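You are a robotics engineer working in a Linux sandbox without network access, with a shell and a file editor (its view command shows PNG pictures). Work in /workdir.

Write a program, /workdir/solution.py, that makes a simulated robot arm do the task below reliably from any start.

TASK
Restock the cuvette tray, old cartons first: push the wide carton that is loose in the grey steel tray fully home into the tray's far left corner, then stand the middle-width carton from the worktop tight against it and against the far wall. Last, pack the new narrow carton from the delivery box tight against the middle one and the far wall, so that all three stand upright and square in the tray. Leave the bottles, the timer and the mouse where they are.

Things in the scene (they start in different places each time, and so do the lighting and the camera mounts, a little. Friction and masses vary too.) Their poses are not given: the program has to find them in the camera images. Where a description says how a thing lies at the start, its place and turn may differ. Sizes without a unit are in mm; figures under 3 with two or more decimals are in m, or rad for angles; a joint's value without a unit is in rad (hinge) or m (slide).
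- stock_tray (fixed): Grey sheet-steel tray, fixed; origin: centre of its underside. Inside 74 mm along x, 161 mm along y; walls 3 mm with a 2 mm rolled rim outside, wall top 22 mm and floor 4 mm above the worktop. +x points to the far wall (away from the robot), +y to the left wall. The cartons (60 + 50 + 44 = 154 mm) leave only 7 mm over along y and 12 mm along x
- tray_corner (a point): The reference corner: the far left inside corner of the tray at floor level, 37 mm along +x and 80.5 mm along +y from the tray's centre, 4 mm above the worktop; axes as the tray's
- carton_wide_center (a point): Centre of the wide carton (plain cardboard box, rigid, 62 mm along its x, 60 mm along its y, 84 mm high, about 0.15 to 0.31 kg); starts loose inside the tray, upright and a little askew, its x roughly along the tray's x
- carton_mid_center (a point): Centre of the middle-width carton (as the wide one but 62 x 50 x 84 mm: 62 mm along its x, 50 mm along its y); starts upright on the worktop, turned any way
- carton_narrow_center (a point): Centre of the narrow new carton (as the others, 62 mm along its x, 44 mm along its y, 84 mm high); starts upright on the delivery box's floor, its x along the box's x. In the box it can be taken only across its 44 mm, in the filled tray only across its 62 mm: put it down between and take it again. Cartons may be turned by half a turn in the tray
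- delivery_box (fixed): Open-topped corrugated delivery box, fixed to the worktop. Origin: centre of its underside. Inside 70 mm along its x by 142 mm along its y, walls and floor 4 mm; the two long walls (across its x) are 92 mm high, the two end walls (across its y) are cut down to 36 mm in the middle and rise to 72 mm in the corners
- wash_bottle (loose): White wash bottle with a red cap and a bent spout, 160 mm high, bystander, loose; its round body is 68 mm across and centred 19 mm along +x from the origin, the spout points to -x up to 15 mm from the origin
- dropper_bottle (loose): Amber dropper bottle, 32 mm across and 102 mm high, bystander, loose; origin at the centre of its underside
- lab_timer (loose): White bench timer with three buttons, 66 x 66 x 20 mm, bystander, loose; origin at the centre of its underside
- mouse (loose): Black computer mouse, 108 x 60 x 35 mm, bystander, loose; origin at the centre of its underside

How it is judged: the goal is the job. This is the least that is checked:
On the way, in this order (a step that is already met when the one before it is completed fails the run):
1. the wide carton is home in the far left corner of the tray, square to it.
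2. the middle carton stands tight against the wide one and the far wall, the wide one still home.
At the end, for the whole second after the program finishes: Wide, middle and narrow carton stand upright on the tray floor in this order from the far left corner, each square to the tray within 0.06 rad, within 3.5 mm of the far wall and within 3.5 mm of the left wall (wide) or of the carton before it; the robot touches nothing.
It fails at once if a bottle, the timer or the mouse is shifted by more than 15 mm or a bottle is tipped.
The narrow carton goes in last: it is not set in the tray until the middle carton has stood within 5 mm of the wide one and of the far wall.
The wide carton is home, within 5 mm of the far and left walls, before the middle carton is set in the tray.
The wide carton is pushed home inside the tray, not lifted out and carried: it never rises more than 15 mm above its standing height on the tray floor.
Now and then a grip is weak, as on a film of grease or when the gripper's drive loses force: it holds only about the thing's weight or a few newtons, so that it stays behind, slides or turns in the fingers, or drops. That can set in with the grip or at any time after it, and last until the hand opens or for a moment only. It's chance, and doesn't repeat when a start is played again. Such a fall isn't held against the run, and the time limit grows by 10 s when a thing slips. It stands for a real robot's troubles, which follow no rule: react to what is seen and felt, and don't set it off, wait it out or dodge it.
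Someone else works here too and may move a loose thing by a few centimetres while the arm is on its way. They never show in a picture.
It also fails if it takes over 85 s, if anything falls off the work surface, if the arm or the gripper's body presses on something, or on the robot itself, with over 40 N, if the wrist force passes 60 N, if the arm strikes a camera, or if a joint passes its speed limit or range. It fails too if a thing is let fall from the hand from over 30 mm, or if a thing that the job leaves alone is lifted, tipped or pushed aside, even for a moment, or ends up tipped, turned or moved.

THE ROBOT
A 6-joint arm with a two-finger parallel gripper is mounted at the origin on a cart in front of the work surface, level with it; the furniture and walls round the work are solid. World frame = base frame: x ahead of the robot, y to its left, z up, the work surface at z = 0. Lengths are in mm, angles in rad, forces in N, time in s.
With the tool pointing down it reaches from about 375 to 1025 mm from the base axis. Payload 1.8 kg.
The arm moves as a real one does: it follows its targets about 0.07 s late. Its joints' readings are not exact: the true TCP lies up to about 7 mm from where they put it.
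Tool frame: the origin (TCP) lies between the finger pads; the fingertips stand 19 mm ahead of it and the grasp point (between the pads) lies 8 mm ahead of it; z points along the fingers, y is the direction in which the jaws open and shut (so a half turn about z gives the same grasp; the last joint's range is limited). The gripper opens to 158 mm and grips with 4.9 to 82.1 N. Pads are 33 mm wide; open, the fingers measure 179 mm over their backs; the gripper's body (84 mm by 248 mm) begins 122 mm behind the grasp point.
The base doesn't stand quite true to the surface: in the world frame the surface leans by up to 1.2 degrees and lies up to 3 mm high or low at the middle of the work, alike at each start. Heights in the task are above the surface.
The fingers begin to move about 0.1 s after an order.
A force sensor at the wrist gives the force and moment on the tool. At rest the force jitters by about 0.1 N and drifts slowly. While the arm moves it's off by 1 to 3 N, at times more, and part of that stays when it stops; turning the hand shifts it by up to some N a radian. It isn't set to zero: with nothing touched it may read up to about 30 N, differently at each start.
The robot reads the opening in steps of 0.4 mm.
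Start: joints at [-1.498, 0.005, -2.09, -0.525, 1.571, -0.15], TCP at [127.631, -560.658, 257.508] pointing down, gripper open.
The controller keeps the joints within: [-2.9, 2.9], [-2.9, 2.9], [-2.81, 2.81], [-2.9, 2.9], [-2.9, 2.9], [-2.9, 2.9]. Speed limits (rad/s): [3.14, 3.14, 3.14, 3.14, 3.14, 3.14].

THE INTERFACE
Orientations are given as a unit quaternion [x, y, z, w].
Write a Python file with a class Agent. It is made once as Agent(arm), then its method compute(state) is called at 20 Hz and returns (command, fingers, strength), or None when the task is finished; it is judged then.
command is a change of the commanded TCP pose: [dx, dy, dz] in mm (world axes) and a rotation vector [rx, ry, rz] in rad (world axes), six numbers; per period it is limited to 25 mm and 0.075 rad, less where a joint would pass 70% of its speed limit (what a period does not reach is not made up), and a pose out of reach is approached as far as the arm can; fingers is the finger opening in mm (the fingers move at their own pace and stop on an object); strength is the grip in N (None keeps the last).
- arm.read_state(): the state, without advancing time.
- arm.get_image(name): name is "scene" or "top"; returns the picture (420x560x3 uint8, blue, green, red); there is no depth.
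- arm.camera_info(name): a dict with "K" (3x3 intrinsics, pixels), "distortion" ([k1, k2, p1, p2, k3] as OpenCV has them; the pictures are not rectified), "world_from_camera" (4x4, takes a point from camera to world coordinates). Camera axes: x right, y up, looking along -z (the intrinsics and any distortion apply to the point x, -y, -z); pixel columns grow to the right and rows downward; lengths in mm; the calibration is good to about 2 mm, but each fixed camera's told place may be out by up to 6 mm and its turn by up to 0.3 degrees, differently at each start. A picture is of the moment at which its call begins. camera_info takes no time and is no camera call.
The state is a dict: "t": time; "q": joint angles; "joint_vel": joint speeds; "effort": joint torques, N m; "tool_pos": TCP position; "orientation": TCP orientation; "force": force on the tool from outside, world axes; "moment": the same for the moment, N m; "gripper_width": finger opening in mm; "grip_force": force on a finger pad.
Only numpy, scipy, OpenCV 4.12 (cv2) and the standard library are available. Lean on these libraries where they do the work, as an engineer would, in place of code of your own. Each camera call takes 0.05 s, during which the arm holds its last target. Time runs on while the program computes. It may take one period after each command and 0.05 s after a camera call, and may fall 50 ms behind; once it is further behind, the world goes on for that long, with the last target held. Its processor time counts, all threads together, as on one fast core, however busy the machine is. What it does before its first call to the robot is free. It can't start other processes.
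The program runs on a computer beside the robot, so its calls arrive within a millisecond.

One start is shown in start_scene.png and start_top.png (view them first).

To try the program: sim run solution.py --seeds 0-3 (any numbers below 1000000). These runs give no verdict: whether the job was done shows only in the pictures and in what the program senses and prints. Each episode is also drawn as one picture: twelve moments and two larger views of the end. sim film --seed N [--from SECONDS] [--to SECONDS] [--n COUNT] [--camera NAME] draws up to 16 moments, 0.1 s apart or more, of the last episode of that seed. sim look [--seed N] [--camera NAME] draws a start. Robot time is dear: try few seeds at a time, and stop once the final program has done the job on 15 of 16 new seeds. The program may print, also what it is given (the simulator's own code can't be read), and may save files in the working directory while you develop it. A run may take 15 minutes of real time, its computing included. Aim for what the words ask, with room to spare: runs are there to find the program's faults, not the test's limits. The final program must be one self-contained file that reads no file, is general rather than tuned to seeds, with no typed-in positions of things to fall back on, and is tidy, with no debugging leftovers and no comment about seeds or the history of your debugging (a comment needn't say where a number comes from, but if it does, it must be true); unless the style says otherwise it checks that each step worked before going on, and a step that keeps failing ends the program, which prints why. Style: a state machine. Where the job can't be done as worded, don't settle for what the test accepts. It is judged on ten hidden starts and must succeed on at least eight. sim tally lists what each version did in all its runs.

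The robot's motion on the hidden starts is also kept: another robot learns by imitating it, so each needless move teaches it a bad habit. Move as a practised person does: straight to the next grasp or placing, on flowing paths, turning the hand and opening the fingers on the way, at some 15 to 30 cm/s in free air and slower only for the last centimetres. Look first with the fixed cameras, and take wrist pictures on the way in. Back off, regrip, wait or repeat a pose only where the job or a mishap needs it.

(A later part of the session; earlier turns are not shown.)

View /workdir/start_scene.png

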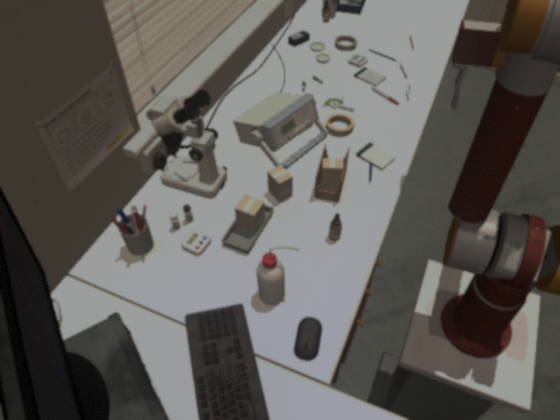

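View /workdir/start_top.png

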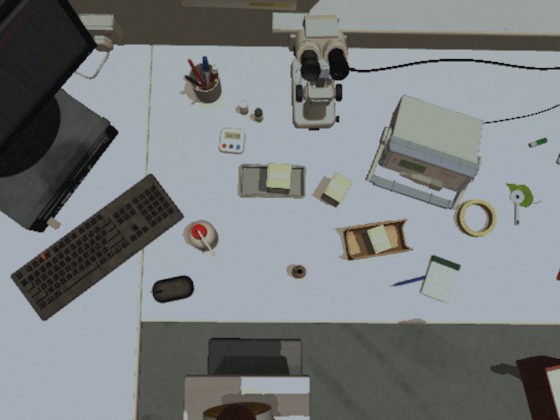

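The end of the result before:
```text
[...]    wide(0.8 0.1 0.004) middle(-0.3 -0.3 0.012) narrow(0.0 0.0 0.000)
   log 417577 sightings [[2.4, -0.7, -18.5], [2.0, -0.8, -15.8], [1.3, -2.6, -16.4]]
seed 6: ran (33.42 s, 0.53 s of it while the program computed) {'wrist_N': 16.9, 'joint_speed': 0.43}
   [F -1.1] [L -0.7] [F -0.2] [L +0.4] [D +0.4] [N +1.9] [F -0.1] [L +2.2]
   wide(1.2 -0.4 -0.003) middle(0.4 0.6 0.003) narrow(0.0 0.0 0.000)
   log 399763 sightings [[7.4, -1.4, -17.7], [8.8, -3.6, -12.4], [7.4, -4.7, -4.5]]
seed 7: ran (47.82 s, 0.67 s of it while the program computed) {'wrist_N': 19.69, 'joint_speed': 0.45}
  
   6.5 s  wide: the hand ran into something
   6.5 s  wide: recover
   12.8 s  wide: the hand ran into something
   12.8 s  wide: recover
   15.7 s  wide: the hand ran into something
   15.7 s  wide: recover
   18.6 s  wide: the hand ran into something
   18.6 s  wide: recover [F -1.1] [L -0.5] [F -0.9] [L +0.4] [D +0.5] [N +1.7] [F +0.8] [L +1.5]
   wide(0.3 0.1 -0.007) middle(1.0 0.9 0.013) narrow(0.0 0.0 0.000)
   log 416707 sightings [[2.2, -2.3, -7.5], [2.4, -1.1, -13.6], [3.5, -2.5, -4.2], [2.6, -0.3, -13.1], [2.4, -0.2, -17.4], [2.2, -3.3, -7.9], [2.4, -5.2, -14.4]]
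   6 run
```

```bash
cd /workdir; python3 an.py 416707 t 4.9 6.7; echo; python3 an.py 416707 t 12.0 12.9; echo; python3 an.py 416898 t 11.3 12.3; echo;  python3 an.py 416898 t 22 28 | awk 'NR%2==0||/\[\x27/'; python3 an.py 416898 f 24 31
```

View /workdir/z.png

```bash
cd /workdir; sim film --seed 3 --from 22 --to 29 --n 12 --camera scene; grep -A45 'seed 3' last.txt | head -50
```

```text
4.91 [668.2 -26.6  70. ] [ 1.8 -0.6  0.6] [0. 0. 0.] [0. 0. 0.] w65.5 g0.0 cpu0 
4.96 [668.2 -26.6  70. ] [ 1.6 -0.8  0.5] [-0.  -0.1 -0.1] [-4. -8.  2.] w60.5 g27.5 cpu0 
5.01 [668.2 -26.6  70. ] [ 1.6 -0.8  0.4] [ 0.4 -0.4  1.1] [-14. -17.  -0.] w60.5 g27.5 cpu0 
5.06 [668.2 -26.6  70. ] [ 1.5 -0.8  0.5] [ 0.5 -0.3  1.5] [-10. -22.   1.] w60.5 g27.5 cpu0 ['push_home']
5.11 [668.2 -26.5  70. ] [ 1.5 -0.9  0.4] [ 0.9 -0.4  1.8] [-14. -28.   1.] w60.5 g27.5 cpu0 
5.16 [668.2 -26.3  70. ] [ 1.3 -1.   0.4] [ 0.8 -0.7  2.1] [-15. -28.   1.] w60.5 g27.5 cpu0 
5.21 [668.3 -26.1  70. ] [ 1.3 -1.2  0.4] [ 0.7 -1.2  2.9] [-20. -16.  -3.] w60.5 g27.5 cpu0 
5.26 [668.3 -25.8  70. ] [ 1.1 -1.2  0.4] [ 0.5 -1.   4.1] [-21.  -9.  -2.] w60.5 g27.5 cpu0 
5.31 [668.4 -25.5  70. ] [ 1.  -1.2  0.4] [-0.2 -1.7  3.6] [-20.  -7.  -3.] w60.5 g27.5 cpu0 
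5.36 [668.5 -25.2  70. ] [ 1.  -1.1  0.4] [ 0.3 -1.9  3.6] [-24.  -5.  -2.] w60.5 g27.5 cpu0 
5.41 [668.5 -24.9  70.1] [ 1.  -1.   0.4] [ 0.2 -1.3  4.4] [-23.  -4.  -2.] w60.5 g27.5 cpu0 
5.46 [668.6 -24.6  70.1] [ 0.9 -1.   0.4] [ 0.4 -0.6  4.5] [-23.  -2.  -3.] w60.5 g27.5 cpu0 
5.51 [668.7 -24.3  70.1] [ 0.8 -0.9  0.4] [-0.3 -0.5  5.2] [-22.  -1.  -3.] w60.5 g27.5 cpu0 
5.56 [668.7 -24.   70.1] [ 0.8 -0.9  0.3] [-0.3 -0.8  4.1] [-21.  -2.  -2.] w60.5 g27.5 cpu0 
5.61 [668.8 -23.7  70.1] [ 0.9 -0.7  0.3] [ 1.7 -0.8  2. ] [-21. -49.  -7.] w60.5 g27.6 cpu0 
5.66 [668.9 -23.4  70.1] [ 1.  -0.5  0.4] [ 3.3 -0.7  0.8] [-23. -98. -12.] w60.5 g27.6 cpu0 
5.71 [668.9 -23.1  70.1] [ 1.2 -0.3  0.5] [ 4.  -0.7  0.5] [ -22. -125.  -16.] w60.5 g27.6 cpu0 
5.76 [669.  -22.8  70.1] [ 1.3 -0.1  0.6] [ 4.3 -0.1  0.9] [ -18. -149.  -20.] w60.5 g27.6 cpu0 
5.81 [669.  -22.5  70.1] [ 1.4 -0.   0.7] [ 4.8 -0.1  0.5] [ -16. -168.  -47.] w60.5 g27.8 cpu0 
5.86 [669.1 -22.2  70.1] [ 1.3 -0.1  0.6] [5.2 0.6 0.8] [  -9. -178.  -93.] w60.5 g28.1 cpu0 
5.91 [669.2 -21.9  70.2] [ 1.3 -0.2  0.6] [ 5.8  0.6 -0.4] [  -1. -192. -145.] w60.5 g28.5 cpu0 
5.96 [669.2 -21.6  70.2] [ 1.3 -0.2  0.6] [ 5.9  0.4 -0.9] [  -3. -202. -201.] w60.8 g29.0 cpu0 
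6.01 [669.3 -21.3  70.2] [ 1.2 -0.2  0.6] [3.2 1.4 4.5] [  21. -107. -210.] w60.8 g29.2 cpu0 
6.06 [669.4 -21.   70.2] [ 0.9 -0.4  0.5] [3.4 0.8 1. ] [  13. -113. -219.] w61.2 g29.5 cpu0 
6.11 [669.4 -20.7  70.2] [ 0.7 -0.6  0.5] [1.8 0.1 2.8] [  16.  -62. -263.] w61.6 g30.3 cpu0 
6.16 [669.5 -20.4  70.2] [ 0.4 -0.7  0.4] [-0.3  0.7  6.4] [  25.    8. -284.] w61.9 g31.0 cpu0 
6.21 [669.6 -20.1  70.2] [ 0.4 -0.9  0.3] [-0.1  0.1  5.6] [  11.    6. -248.] w62.3 g30.9 cpu0 
6.26 [669.6 -19.9  70.2] [ 0.2 -1.2  0.4] [-1.5 -0.   6.1] [  17.   42. -262.] w62.6 g31.4 cpu0 
6.31 [669.7 -19.6  70.2] [ 0.2 -1.5  0.3] [-2.  -0.5  8.8] [  14.   60. -274.] w63.0 g32.0 cpu0 
6.36 [669.7 -19.3  70.2] [ 0.  -1.8  0.3] [-1.8 -0.8  7.5] [  -2.   40. -290.] w63.7 g32.6 cpu0 
6.41 [669.8 -19.   70.2] [ 0.2 -2.   0.4] [-1.4 -1.3  8.3] [   3.   57. -287.] w64.1 g32.9 cpu0 
6.46 [669.9 -18.7  70.3] [-0.1 -2.2  0.3] [-1.1 -1.7  6.5] [ -12.   37. -298.] w64.4 g33.4 cpu0 
6.51 [669.7 -20.9  70.6] [0. 0. 0.] [-4.  -1.8  9.2] [ -11.  105. -241.] w65.2 g32.3 cpu0 ['the hand ran into something', 'recover']
6.56 [669.7 -20.9  70.6] [0. 0. 0.] [-2.8 -1.9  8.5] [ -28.   84. -297.] w65.5 g34.1 cpu0 
6.61 [669.7 -20.9  70.6] [0. 0. 0.] [-2.7 -1.8  9. ] [ -12.   84. -317.] w65.5 g34.8 cpu0 
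6.66 [669.7 -20.9  70.9] [-0.5  1.1 -1.1] [ 1.2 -1.9  1.6] [-23.  -5.  12.] w72.0 g0.1 cpu0 

12.01 [669.3 -19.9  85. ] [ 2.7 -1.3 17.6] [0. 0. 0.] [0. 0. 0.] w97.9 g0.0 cpu0 
12.06 [669.3 -19.9  78.9] [ 2.3 -1.4 15.8] [ 0.1  0.4 -1.1] [1. 3. 1.] w97.9 g0.0 cpu0 
12.11 [669.3 -19.9  74.4] [ 2.1 -1.7 12.8] [-0.   0.4 -0. ] [-3. -1.  1.] w97.9 g0.0 cpu0 
12.16 [669.3 -19.9  71.6] [ 1.8 -1.8  8.8] [ 0.5  0.3 -0.4] [-3. -2.  1.] w97.9 g0.0 cpu1 ['grip']
12.21 [669.3 -19.9  70.4] [ 1.2 -1.6  4.5] [1.  0.1 0.1] [-4. -2. -0.] w97.9 g0.0 cpu0 
12.26 [669.3 -19.9  70. ] [ 0.4 -1.2  1. ] [ 0.1 -0.1 -1.1] [-1.  1.  0.] w97.9 g0.0 cpu0 
12.31 [669.3 -19.9  70. ] [ 0.1 -0.8 -0.7] [-0.2 -0.  -1.2] [-0.  5.  0.] w91.4 g0.0 cpu0 
12.36 [669.3 -19.9  70. ] [ 0.5 -0.6 -0.5] [-0.  -0.5 -0.6] [-0.  4. -1.] w79.6 g0.0 cpu0 
12.41 [669.3 -19.9  70. ] [ 1.2 -0.7  0.3] [-12.2   3.4  22.2] [ 64. 481.  -6.] w65.5 g9.4 cpu0 
12.46 [669.3 -19.9  70. ] [-0.4 -1.  -0.2] [-16.5  -0.1  23.2] [ 12. 425. -20.] w61.9 g27.9 cpu0 
12.51 [669.3 -19.9  70. ] [-0.3 -1.  -0.2] [-12.9  -0.1  15.8] [  5. 338. -21.] w61.9 g27.9 cpu0 
12.56 [669.3 -19.8  70. ] [-0.3 -1.2 -0.1] [-13.4   0.3  14.8] [ 13. 408. -22.] w61.9 g28.0 cpu1 ['push_home']
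12.61 [669.4 -19.4  70. ] [-0.4 -1.5 -0.1] [-12.6   0.1  14.5] [  5. 366. -22.] w61.9 g27.9 cpu0 
12.66 [669.6 -18.7  70. ] [-0.6 -2.2 -0.2] [-12.7   0.4  14.8] [  9. 353. -12.] w61.9 g27.9 cpu0 
12.71 [669.8 -17.7  70. ] [-0.7 -3.  -0.2] [-11.7  -0.   13.4] [ -2. 327. -15.] w61.9 g27.9 cpu0 
12.76 [670.1 -16.5  70.1] [-0.9 -3.9 -0.2] [-9.  -1.2 10.7] [-28. 259. -14.] w61.9 g27.9 cpu0 
12.81 [669.4 -19.9  69.9] [-0. -0.  0.] [-6.3 -2.2  8.3] [-53. 177. -12.] w61.9 g27.9 cpu0 ['the hand ran into something', 'recover']
12.86 [669.4 -19.9  69.9] [ 0.2  0.7 -0. ] [-4.  -2.1  5.5] [-70. 111. -15.] w61.9 g27.9 cpu0 

11.34 [ 507.8 -125.3  121.5] [-12.   -2.5  19.4] [0. 0. 0.] [0. 0. 0.] w61.9 g28.0 cpu0 
11.39 [ 508.6 -124.2  114.3] [-9.7 -3.  15.6] [-0.   1.2 -2.9] [ 7. 11.  1.] w61.9 g28.0 cpu0 
11.44 [ 508.8 -121.4  108.8] [-7.2 -5.8 11.3] [-1.2  1.6 -2.9] [7. 9. 1.] w61.9 g28.0 cpu0 
11.49 [ 508.6 -116.9  104.6] [ -5.  -10.7   8.3] [-0.8 -1.1 -2.2] [-20.   2.   1.] w61.9 g28.0 cpu0 
11.54 [ 508.4 -111.1  101.5] [ -3.9 -14.8   5.8] [-0.8 -0.8 -1.3] [-24.   9.   2.] w61.9 g28.0 cpu0 
11.59 [ 508.1 -105.6   98.7] [ -3.6 -16.1   4. ] [-0.6 -0.3 -2.2] [-11.  13.   1.] w61.9 g28.0 cpu0 
11.64 [ 507.9 -101.8   96. ] [ -3.6 -14.3   3.5] [-0.5 -1.3 -2.2] [-9. 26.  1.] w61.9 g28.0 cpu0 
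11.69 [507.8 -99.9  93.4] [-2.9 -9.8  4.1] [-0.8  2.1 -1.4] [13. 23.  2.] w61.9 g28.0 cpu0 
11.74 [507.8 -99.2  90.7] [-1.7 -5.1  5.2] [-0.3  3.6 -1.7] [32. 14.  1.] w61.9 g28.0 cpu0 
11.79 [507.8 -99.2  87.7] [-1.  -2.4  6.4] [-1.6  2.2 -1. ] [21. 17.  2.] w61.9 g28.0 cpu0 
11.84 [507.8 -99.2  84.7] [-0.5 -1.3  7. ] [-0.8  1.7 -1.5] [10. 19.  1.] w61.9 g28.0 cpu0 
11.89 [507.8 -99.2  81.7] [-0.1 -0.9  7.2] [ 0.4  1.2 -0.6] [ 9. 15.  2.] w61.9 g28.0 cpu0 
11.94 [507.8 -99.2  78.8] [-0.  -0.9  6.9] [-0.1  1.4 -1.1] [ 2. 18.  2.] w61.9 g28.0 cpu0 
11.99 [507.8 -99.2  76.5] [-0.  -0.8  6. ] [-0.6  1.2 -1.9] [ 2. 20.  2.] w61.9 g28.0 cpu0 
12.04 [507.8 -99.2  74.9] [-0.2 -0.6  4.3] [-0.6  0.7 -1.6] [ 4. 17.  3.] w61.9 g28.0 cpu0 
12.09 [ 509.1 -100.7   78.8] [-0. -0.  0.] [-5.5  1.4 12.4] [ 54. 203.   4.] w61.9 g28.0 cpu0 ['the hand ran into something', 'recover']
12.14 [ 509.1 -100.7   78.8] [ 1.5 -0.7 -0.2] [-9.5  3.9 31. ] [110. 409.   2.] w61.9 g28.2 cpu0 
12.19 [ 509.1 -100.7   78.8] [ 1.4 -0.6 -0.1] [-3.4  0.6 13.4] [ 18. 118.   6.] w61.9 g28.0 cpu0 
12.24 [ 509.1 -100.6   79.1] [ 0.5  0.5 -1.5] [0.  1.2 3. ] [8. 7. 3.] w68.4 g0.0 cpu0 
12.29 [ 509.1 -100.6   80.2] [-1.3  0.8 -3.8] [-2.5  1.1  1.1] [ 5. 34.  2.] w77.0 g0.0 cpu0 

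22.09 [ 482.  -279.5   70. ] [1.9 0.5 1.3] [-0.  -0.   0.8] [ 5. -3.  2.] w43.9 g27.9 cpu0 
22.14 [ 482.  -279.5   70.1] [1.9 0.5 1.1] [0.4 0.2 1.4] [ 11. -10.   2.] w43.9 g27.9 cpu4 ['set_aside']
22.19 [ 482.  -279.5   70.5] [1.8 0.5 0.7] [0.9 0.6 1.5] [ 15. -26.   7.] w43.9 g27.9 cpu0 
22.29 [ 482.  -279.5   72.7] [ 1.8  0.2 -1.5] [ 2.2 -0.1  0.6] [ -5. -68.  10.] w43.9 g27.9 cpu0 
22.39 [ 482.  -279.5   77. ] [ 1.4 -0.3 -5.6] [ 3.2 -1.1 -3.2] [ -39. -105.    8.] w43.9 g27.9 cpu0 
22.49 [ 482.  -279.5   82.5] [ 0.3  0.6 -8.4] [ 2.1 -0.  -1.7] [-20. -85.   7.] w43.9 g27.9 cpu0 
22.59 [ 482.  -279.5   92.1] [ -1.    1.5 -13.9] [ 3.5 -1.6 -2.2] [-25. -96.   5.] w43.9 g27.9 cpu0 
22.69 [ 482.  -279.5  106.2] [ -2.2   3.7 -20.9] [ 4.7 -0.4 -3.6] [  -5. -148.   -2.] w43.9 g27.9 cpu0 
22.79 [ 482.  -279.5  121.2] [ -2.5   4.  -22.7] [ 4.5  1.3 -4. ] [   9. -124.   -1.] w43.9 g27.9 cpu0 
22.89 [ 482.  -279.5  136.2] [ -2.3   3.2 -21.9] [ 1.   0.2 -2.6] [ -3. -80.   3.] w43.9 g27.9 cpu0 
22.99 [ 482.  -279.5  151.2] [ -2.4   3.3 -22.1] [ 3.4 -0.6 -3.4] [  2. -89.   3.] w43.9 g27.9 cpu0 
23.09 [ 482.  -279.5  166.2] [ -2.4   3.2 -22.2] [ 2.   0.9 -3.8] [  2. -88.   3.] w43.9 g27.9 cpu0 
23.19 [ 480.8 -277.3  179.3] [ -1.2   0.8 -20.5] [ 2.7  0.4 -1.4] [  9. -62.   6.] w43.9 g27.9 cpu0 
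23.29 [ 475.7 -268.2  188.3] [  1.6  -8.5 -15.9] [ 1.1 -2.1 -1.3] [-28.  -9.   9.] w43.9 g27.9 cpu0 
23.39 [ 466.1 -250.9  194. ] [  7.3 -21.6 -10.2] [ 1.8 -2.7 -1. ] [-35. -10.  10.] w43.9 g27.9 cpu0 
23.49 [ 453.3 -228.2  197.5] [ 12.6 -30.3  -5.1] [ 2.  -1.8 -1.1] [-19. -25.  10.] w43.9 g27.9 cpu0 
23.59 [ 439.5 -203.8  198.6] [ 12.4 -31.9  -3.8] [-0.4 -1.3 -3. ] [-16.   2.  11.] w43.9 g27.9 cpu0 
23.69 [ 425.9 -179.4  197.5] [ 12.6 -31.6  -0.8] [-0.6 -1.4 -0.9] [-6. -3. 10.] w43.9 g27.9 cpu1 
23.79 [ 413.2 -156.6  194.1] [ 11.8 -30.    2.2] [ 1.   1.1 -2.2] [-5. -2.  9.] w43.9 g27.9 cpu0 
23.89 [ 403.5 -139.2  188.4] [  8.8 -24.    5. ] [1.2 2.9 0.4] [1. 3. 9.] w43.9 g27.9 cpu0 
23.99 [ 398.5 -130.2  179.3] [  2.5 -13.7   7.9] [-1.3  0.3 -1.7] [13.  9.  9.] w43.9 g27.9 cpu0 
24.09 [ 397.2 -127.9  166.3] [-2.6 -5.2 12.1] [-0.2  1.8 -3.1] [14.  6.  9.] w43.9 g27.9 cpu0 
24.19 [ 397.2 -127.9  151.4] [-1.9 -3.2 18. ] [1.3 0.6 0.1] [  9. -16.   8.] w43.9 g27.9 cpu0 
24.29 [ 397.2 -127.9  136.4] [-2.3 -3.5 17.9] [ 0.  -0.3 -1.4] [-4. -3. 10.] w43.9 g27.9 cpu0 
24.39 [ 397.2 -127.9  121.4] [-2.6 -3.6 17.4] [-0.4 -0.8 -1.6] [-9. -0.  9.] w43.9 g27.9 cpu0 
24.49 [ 397.2 -127.9  106.4] [-2.1 -3.8 17.7] [-1.  -0.3 -0.3] [-8. -3.  9.] w43.9 g27.9 cpu0 
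24.59 [ 397.2 -127.9   92.1] [-1.9 -4.  17. ] [ 0.1 -0.1 -0.2] [-6. -3.  9.] w43.9 g27.9 cpu0 
24.69 [ 397.2 -127.9   81.7] [-1.9 -4.1 12.8] [ 1.7 -1.8 -0.6] [-9. -5. 10.] w43.9 g27.9 cpu0 
24.79 [ 397.2 -127.9   75.1] [-2.4 -3.8  7.8] [-0.5 -0.1 -2.2] [-7. -1.  9.] w43.9 g27.9 cpu0 
24.89 [ 397.2 -127.9   70.6] [-2.  -4.1  5.4] [-0.2 -0.3 -1.7] [-6. -3.  9.] w43.9 g27.9 cpu0 
24.99 [ 397.2 -127.9   68.6] [-1.3 -3.9  3. ] [-0.1  0.2 -1.6] [-12.  -3.   9.] w43.9 g27.9 cpu0 
25.09 [ 397.2 -127.9   67.4] [-0.8 -2.5  1.7] [ 0.1 -0.2 -2. ] [-6. -1.  9.] w43.9 g27.9 cpu0 
25.19 [ 397.2 -127.9   66.2] [-0.  -1.6  2. ] [ 0.2 -0.3 -1.2] [-6. -4.  8.] w43.9 g27.9 cpu0 
25.29 [ 397.7 -129.    67.2] [-0. -0.  0.] [-4.4  3.  11. ] [ 82. 160.  11.] w43.9 g28.0 cpu0 ['touched down, -0.1 mm from where it was expected']
25.39 [ 397.7 -129.    67.2] [ 0.3 -0.2 -0. ] [-5.4  1.9 12.6] [ 79. 170.  13.] w43.9 g28.0 cpu0 
25.49 [ 397.7 -129.    67.2] [ 0.   0.1 -0.4] [-0.9 -1.1  0.3] [-12.   7.  10.] w62.3 g0.0 cpu0 
25.59 [ 397.7 -129.    67.2] [-0.   0.1 -0.5] [-0.5 -1.4  1. ] [-20.  -1.   9.] w90.4 g0.0 cpu0 ['turn_hand']
25.69 [ 397.7 -129.    67.2] [-0.9  0.8 -1.2] [-0.4 -1.   0.4] [-11.   1.  10.] w99.0 g0.0 cpu0 
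25.79 [ 397.6 -129.    67.1] [-0.9  1.  -1.3] [-0.1 -0.2  0.9] [-6. -2. 10.] w99.7 g0.0 cpu0 
25.89 [ 397.5 -129.    67.1] [-0.6  0.9 -0.8] [-0.1 -0.6  1.2] [-9. -5. 10.] w100.1 g0.0 cpu0 
25.99 [ 397.3 -129.    67. ] [-0.6  1.  -0.9] [-0.3 -0.1 -1.1] [-6. -2. 10.] w100.1 g0.0 cpu0 
26.09 [ 397.2 -129.    66.9] [-0.3  0.9 -0.7] [-0.7  1.4 -1.7] [-10.  -3.   7.] w100.1 g0.0 cpu0 
26.19 [ 397.  -129.    66.8] [-5.1 -9.7  0.7] [5.  5.4 0.6] [ 40. -48.   9.] w100.1 g0.0 cpu0 
26.29 [ 396.8 -129.1   66.7] [-26.2 -36.    0.3] [3.2 2.4 0.4] [ 31. -30.   7.] w100.1 g0.6 cpu0 
26.39 [ 396.7 -129.1   66.6] [-49.5 -60.7   0.4] [ 4.4 -2.  -1.2] [-10.  -8.   7.] w100.1 g0.3 cpu0 
26.49 [ 396.5 -129.1   66.5] [-73.2 -81.8   1. ] [-0.  -0.8  0.5] [ -3. -12.   7.] w100.1 g0.4 cpu0 
26.59 [ 396.3 -129.1   66.4] [-98.9 -99.8   1.2] [ 0.9 -2.1  1.6] [ 2. -7.  9.] w100.1 g0.4 cpu42 
26.74 [ 396.1 -129.1   66.2] [-123.6 -113.1    1.9] [8.1 3.8 2.7] [ 54. -85.  14.] w100.1 g0.3 cpu0 
26.84 [ 396.  -129.1   66.2] [-150.9 -129.8    3.1] [ 1.9  4.1 -0.4] [33.  1. 14.] w100.1 g0.2 cpu0 
26.94 [ 395.9 -129.1   66.1] [-175.  -150.9    8.7] [-0.2 -2.   0.4] [-43.  28.   0.] w100.1 g0.0 cpu1 
27.04 [ 395.8 -129.1   66. ] [-196.4 -162.5   11.4] [-1.6 -2.6 -0.4] [-22.  46.   3.] w100.1 g0.0 cpu0 
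27.14 [ 395.7 -129.1   66. ] [-210.4 -170.6   14.3] [-2.8 -1.  -0.3] [-23.  44.   4.] w100.1 g0.0 cpu0 ['grip']
27.24 [ 395.7 -129.1   66. ] [-216.6 -173.7   15.3] [-1.4 -0.1 -0.2] [-21.  38.   4.] w100.1 g0.0 cpu0 
27.34 [ 395.7 -129.1   66. ] [-217.9 -173.8   15.1] [-0.7 -0.3 -0.2] [-15.  34.   6.] w81.4 g0.0 cpu0 
27.44 [ 395.7 -129.1   66. ] [-217.9 -174.1   15.3] [-0.2 -0.7 -0. ] [-17.  30.   6.] w56.2 g0.0 cpu0 
27.54 [ 395.7 -129.1   66. ] [-218.2 -174.    15.1] [-0.5 -0.3 -0.6] [-14.  33.   6.] w50.8 g0.0 cpu0 
27.64 [ 395.7 -129.1   66. ] [-218.5 -174.4   15.2] [-0.5 -0.6  0.1] [-17.  32.   5.] w50.0 g0.0 cpu0 
27.69 [ 177.1 -303.4   81.4] [-0.   0.  -0.3] [-0.5 -0.7 -0.1] [-15.  34.   7.] w50.0 g0.0 cpu0 ['the fingers stopped at 50 mm instead of 62 mm', 'recover']
27.74 [ 177.1 -303.4   82.5] [ 0.3  0.1 -1.4] [8.3 1.8 2.6] [  5. -48.  11.] w50.0 g0.0 cpu0 
27.84 [ 177.1 -303.4   89.1] [-22.1 -11.3  -9.7] [-10.1  -6.6  -2.5] [-86. 146.  -1.] w50.0 g0.0 cpu0 
27.94 [ 177.1 -303.4  101.7] [-20.8 -10.6 -16.6] [-3.1 -1.  -3.8] [-27.  84.   6.] w50.0 g0.0 cpu0 
26.59 [16] (62.0, 44.0, 84.0) [ 403.1 -136.3   42. ] yaw -3.08 [2.606, 0.871, 0.029] q0.08 56
26.59 [16] (62.0, 44.0, 84.0) [ 349.9 -115.    42. ] yaw 0.86 [-2.055, -3.795, -0.013] q0.11 56
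26.59 [16] (62.0, 44.0, 84.0) [ 455.9 -151.6   42. ] yaw 0.08 [-2.986, 0.453, -0.09] q0.14 55
26.59 [16] (62.0, 44.0, 84.0) [ 455.2 -166.    42. ] yaw 0.17 [-1.007, -0.756, -0.004] q0.20 55
26.59 [16] (62.0, 44.0, 84.0) [ 463.  -194.8   42. ] yaw 0.17 [1.207, 2.431, -0.003] q0.24 55
26.59 [16] (62.0, 44.0, 84.0) [ 463.2 -174.8   42. ] yaw 1.73 [0.451, -0.282, -0.016] q0.15 55
26.59 [16] (62.0, 44.0, 84.0) [ 449.1 -176.1   42. ] yaw 1.77 [-1.334, 0.628, 0.021] q0.23 56
28.59 [17, 18] (62.0, 44.0, 84.0) [ 449.5 -178.3   42. ] yaw 1.75 [1.309, -3.234, 0.01] q0.24 85
28.59 [17, 18] (62.0, 44.0, 84.0) [ 324.6 -203.    42. ] yaw 0.30 [-1.436, 1.407, -0.045] q0.11 92
28.59 [17, 18] (62.0, 44.0, 84.0) [ 462.8 -194.3   42. ] yaw 0.19 [-0.114, -1.761, 0.013] q0.22 85
28.59 [17, 18] (62.0, 44.0, 84.0) [ 471.2 -233.2   46. ] yaw 0.14 [-0.756, -4.165, -0.035] q0.24 62
28.59 [17, 18] (62.0, 44.0, 84.0) [ 472.1 -192.4   42. ] yaw -0.02 [-3.694, -0.707, -0.017] q0.19 84
28.59 [17, 18] (62.0, 44.0, 84.0) [ 468.5 -163.5   42. ] yaw 0.23 [-1.537, -2.657, 0.054] q0.18 81
30.34 [19, 20] (62.0, 44.0, 84.0) [ 449.4 -178.3   42. ] yaw 1.75 [1.23, -3.226, 0.008] q0.24 85
30.34 [19, 20] (62.0, 44.0, 84.0) [ 324.9 -204.7   42. ] yaw 0.28 [-1.15, -0.355, -0.065] q0.11 92
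30.34 [19, 20] (62.0, 44.0, 84.0) [ 462.8 -193.9   42. ] yaw 0.16 [-0.125, -1.344, -0.011] q0.22 85
30.34 [19, 20] (62.0, 44.0, 84.0) [ 471.2 -233.3   46. ] yaw 0.14 [-0.731, -4.205, -0.033] q0.25 62
30.34 [19, 20] (62.0, 44.0, 84.0) [ 464.  -176.3   42. ] yaw 1.70 [-1.805, -1.796, -0.042] q0.14 90
30.34 [19, 20] (62.0, 44.0, 84.0) [ 468.2 -163.    42. ] yaw 0.22 [0.642, -1.751, 0.044] q0.16 81
```

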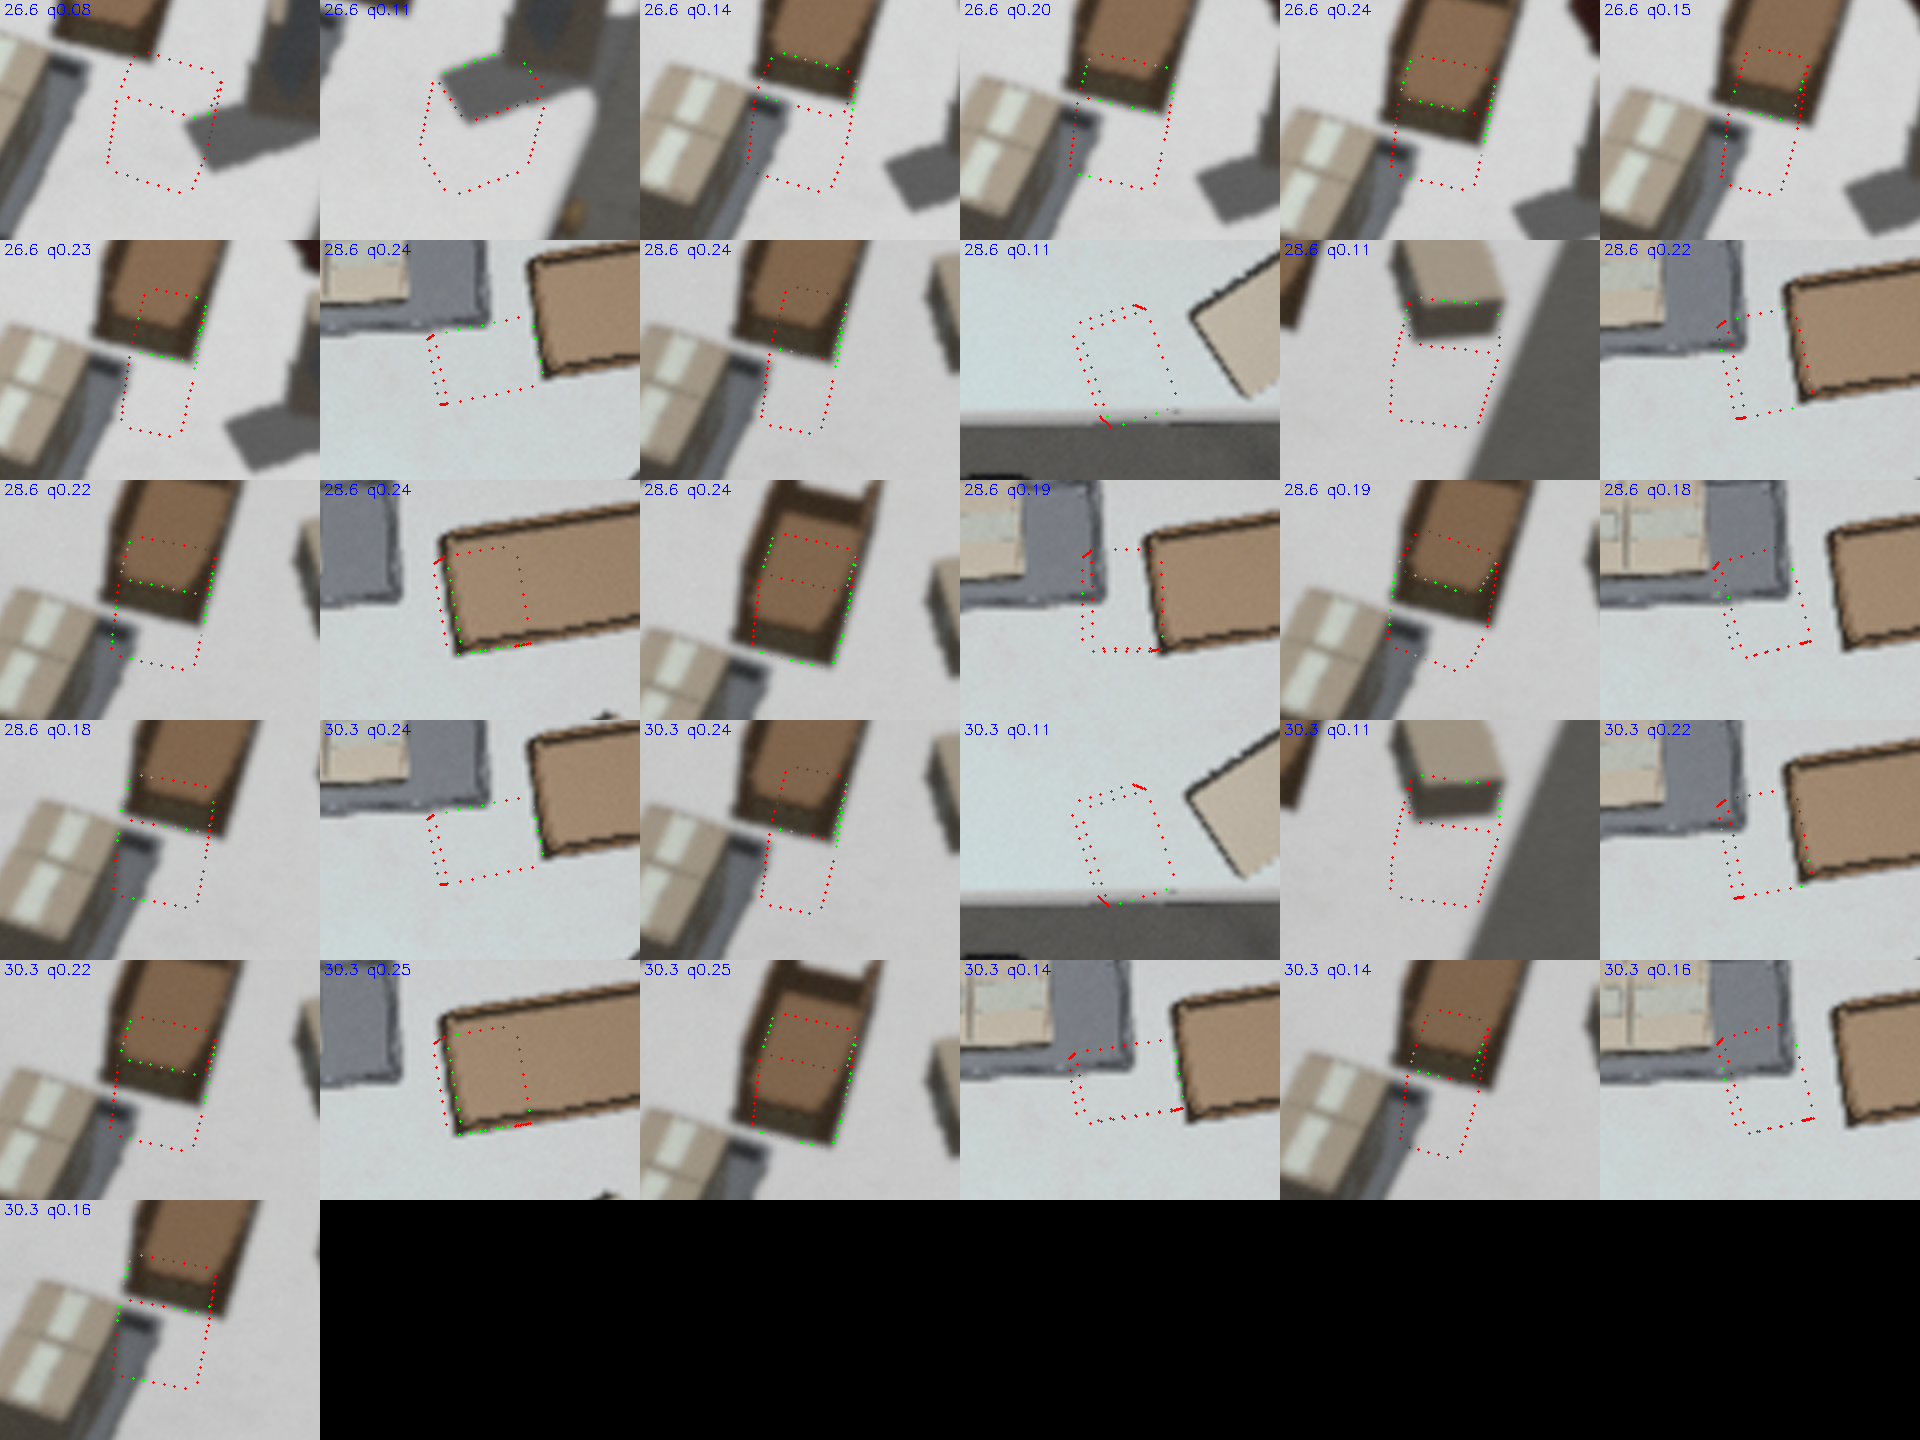

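```text
picture: /workdir/pics/part_1_3.png
seed 3: ran (31.8 s, 0.6 s of it while the program computed)
  peaks (forces smoothed over 0.04 s; joint_speed as a share of its limit): {'wrist_N': 25.97, 'joint_speed': 0.56}; upsets: ['carton_mid was moved 25 mm at 1.9 s']
  printed:
      0.0 s  : survey
      0.7 s  : reach
      4.0 s  wide: grip
      4.4 s  wide: push_home
      6.1 s  wide: touched the far wall, +0.8 mm from where it was expected
      6.8 s  wide: touched its left-hand stop, -0.7 mm from where it was expected
      7.0 s  wide: reach
      8.6 s  middle: it has been moved
      8.6 s  middle: reach
      9.5 s  middle: grip
      9.9 s  middle: carry
     12.1 s  middle: the hand ran into something
     12.1 s  middle: recover
     14.9 s  middle: reach
     17.2 s  middle: grip
     17.6 s  middle: push_home
     18.4 s  middle: touched the far wall, +0.1 mm from where it was expected
     19.1 s  middle: touched its left-hand stop, -0.0 mm from where it was expected
     19.3 s  middle: reach
     21.8 s  narrow: grip
     22.1 s  narrow: set_aside
     25.3 s  narrow: touched down, -0.1 mm from where it was expected
     25.6 s  narrow: turn_hand
     27.1 s  narrow: grip
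     27.7 s  narrow: the fingers stopped at 50 mm instead of 62 mm
     27.7 s  narrow: recover
     30.3 s  narrow: giving up: cannot find the narrow carton
    log 416898 sightings [[4.9, -7.9, -9.5], [5.2, -7.3, -8.7], [4.5, -8.7, -9.6], [5.0, -7.4, -10.2], [4.2, -7.9, -15.9]]
seed 4: ran (30.37 s, 0.62 s of it while the program computed)
  peaks (forces smoothed over 0.04 s; joint_speed as a share of its limit): {'wrist_N': 13.24, 'joint_speed': 0.43}
  printed:
      0.0 s  : survey
      0.7 s  : reach
      4.7 s  wide: grip
      5.1 s  wide: push_home
      6.8 s  wide: touched the far wall, +0.1 mm from where it was expected
      7.7 s  wide: touched its left-hand stop, +0.0 mm from where it was expected
      7.9 s  wide: reach
     10.3 s  middle: grip
     10.8 s  middle: carry
     12.8 s  middle: push_home
     13.5 s  middle: touched the far wall, +0.2 mm from where it was expected
     14.2 s  middle: touched its left-hand stop, -1.3 mm from where it was expected
--
seed 3 drawn, picture: /workdir/pics/film_34_3.png
seed 4 drawn, picture: /workdir/pics/film_34_4.png
seed 6 drawn, picture: /workdir/pics/film_34_6.png
```

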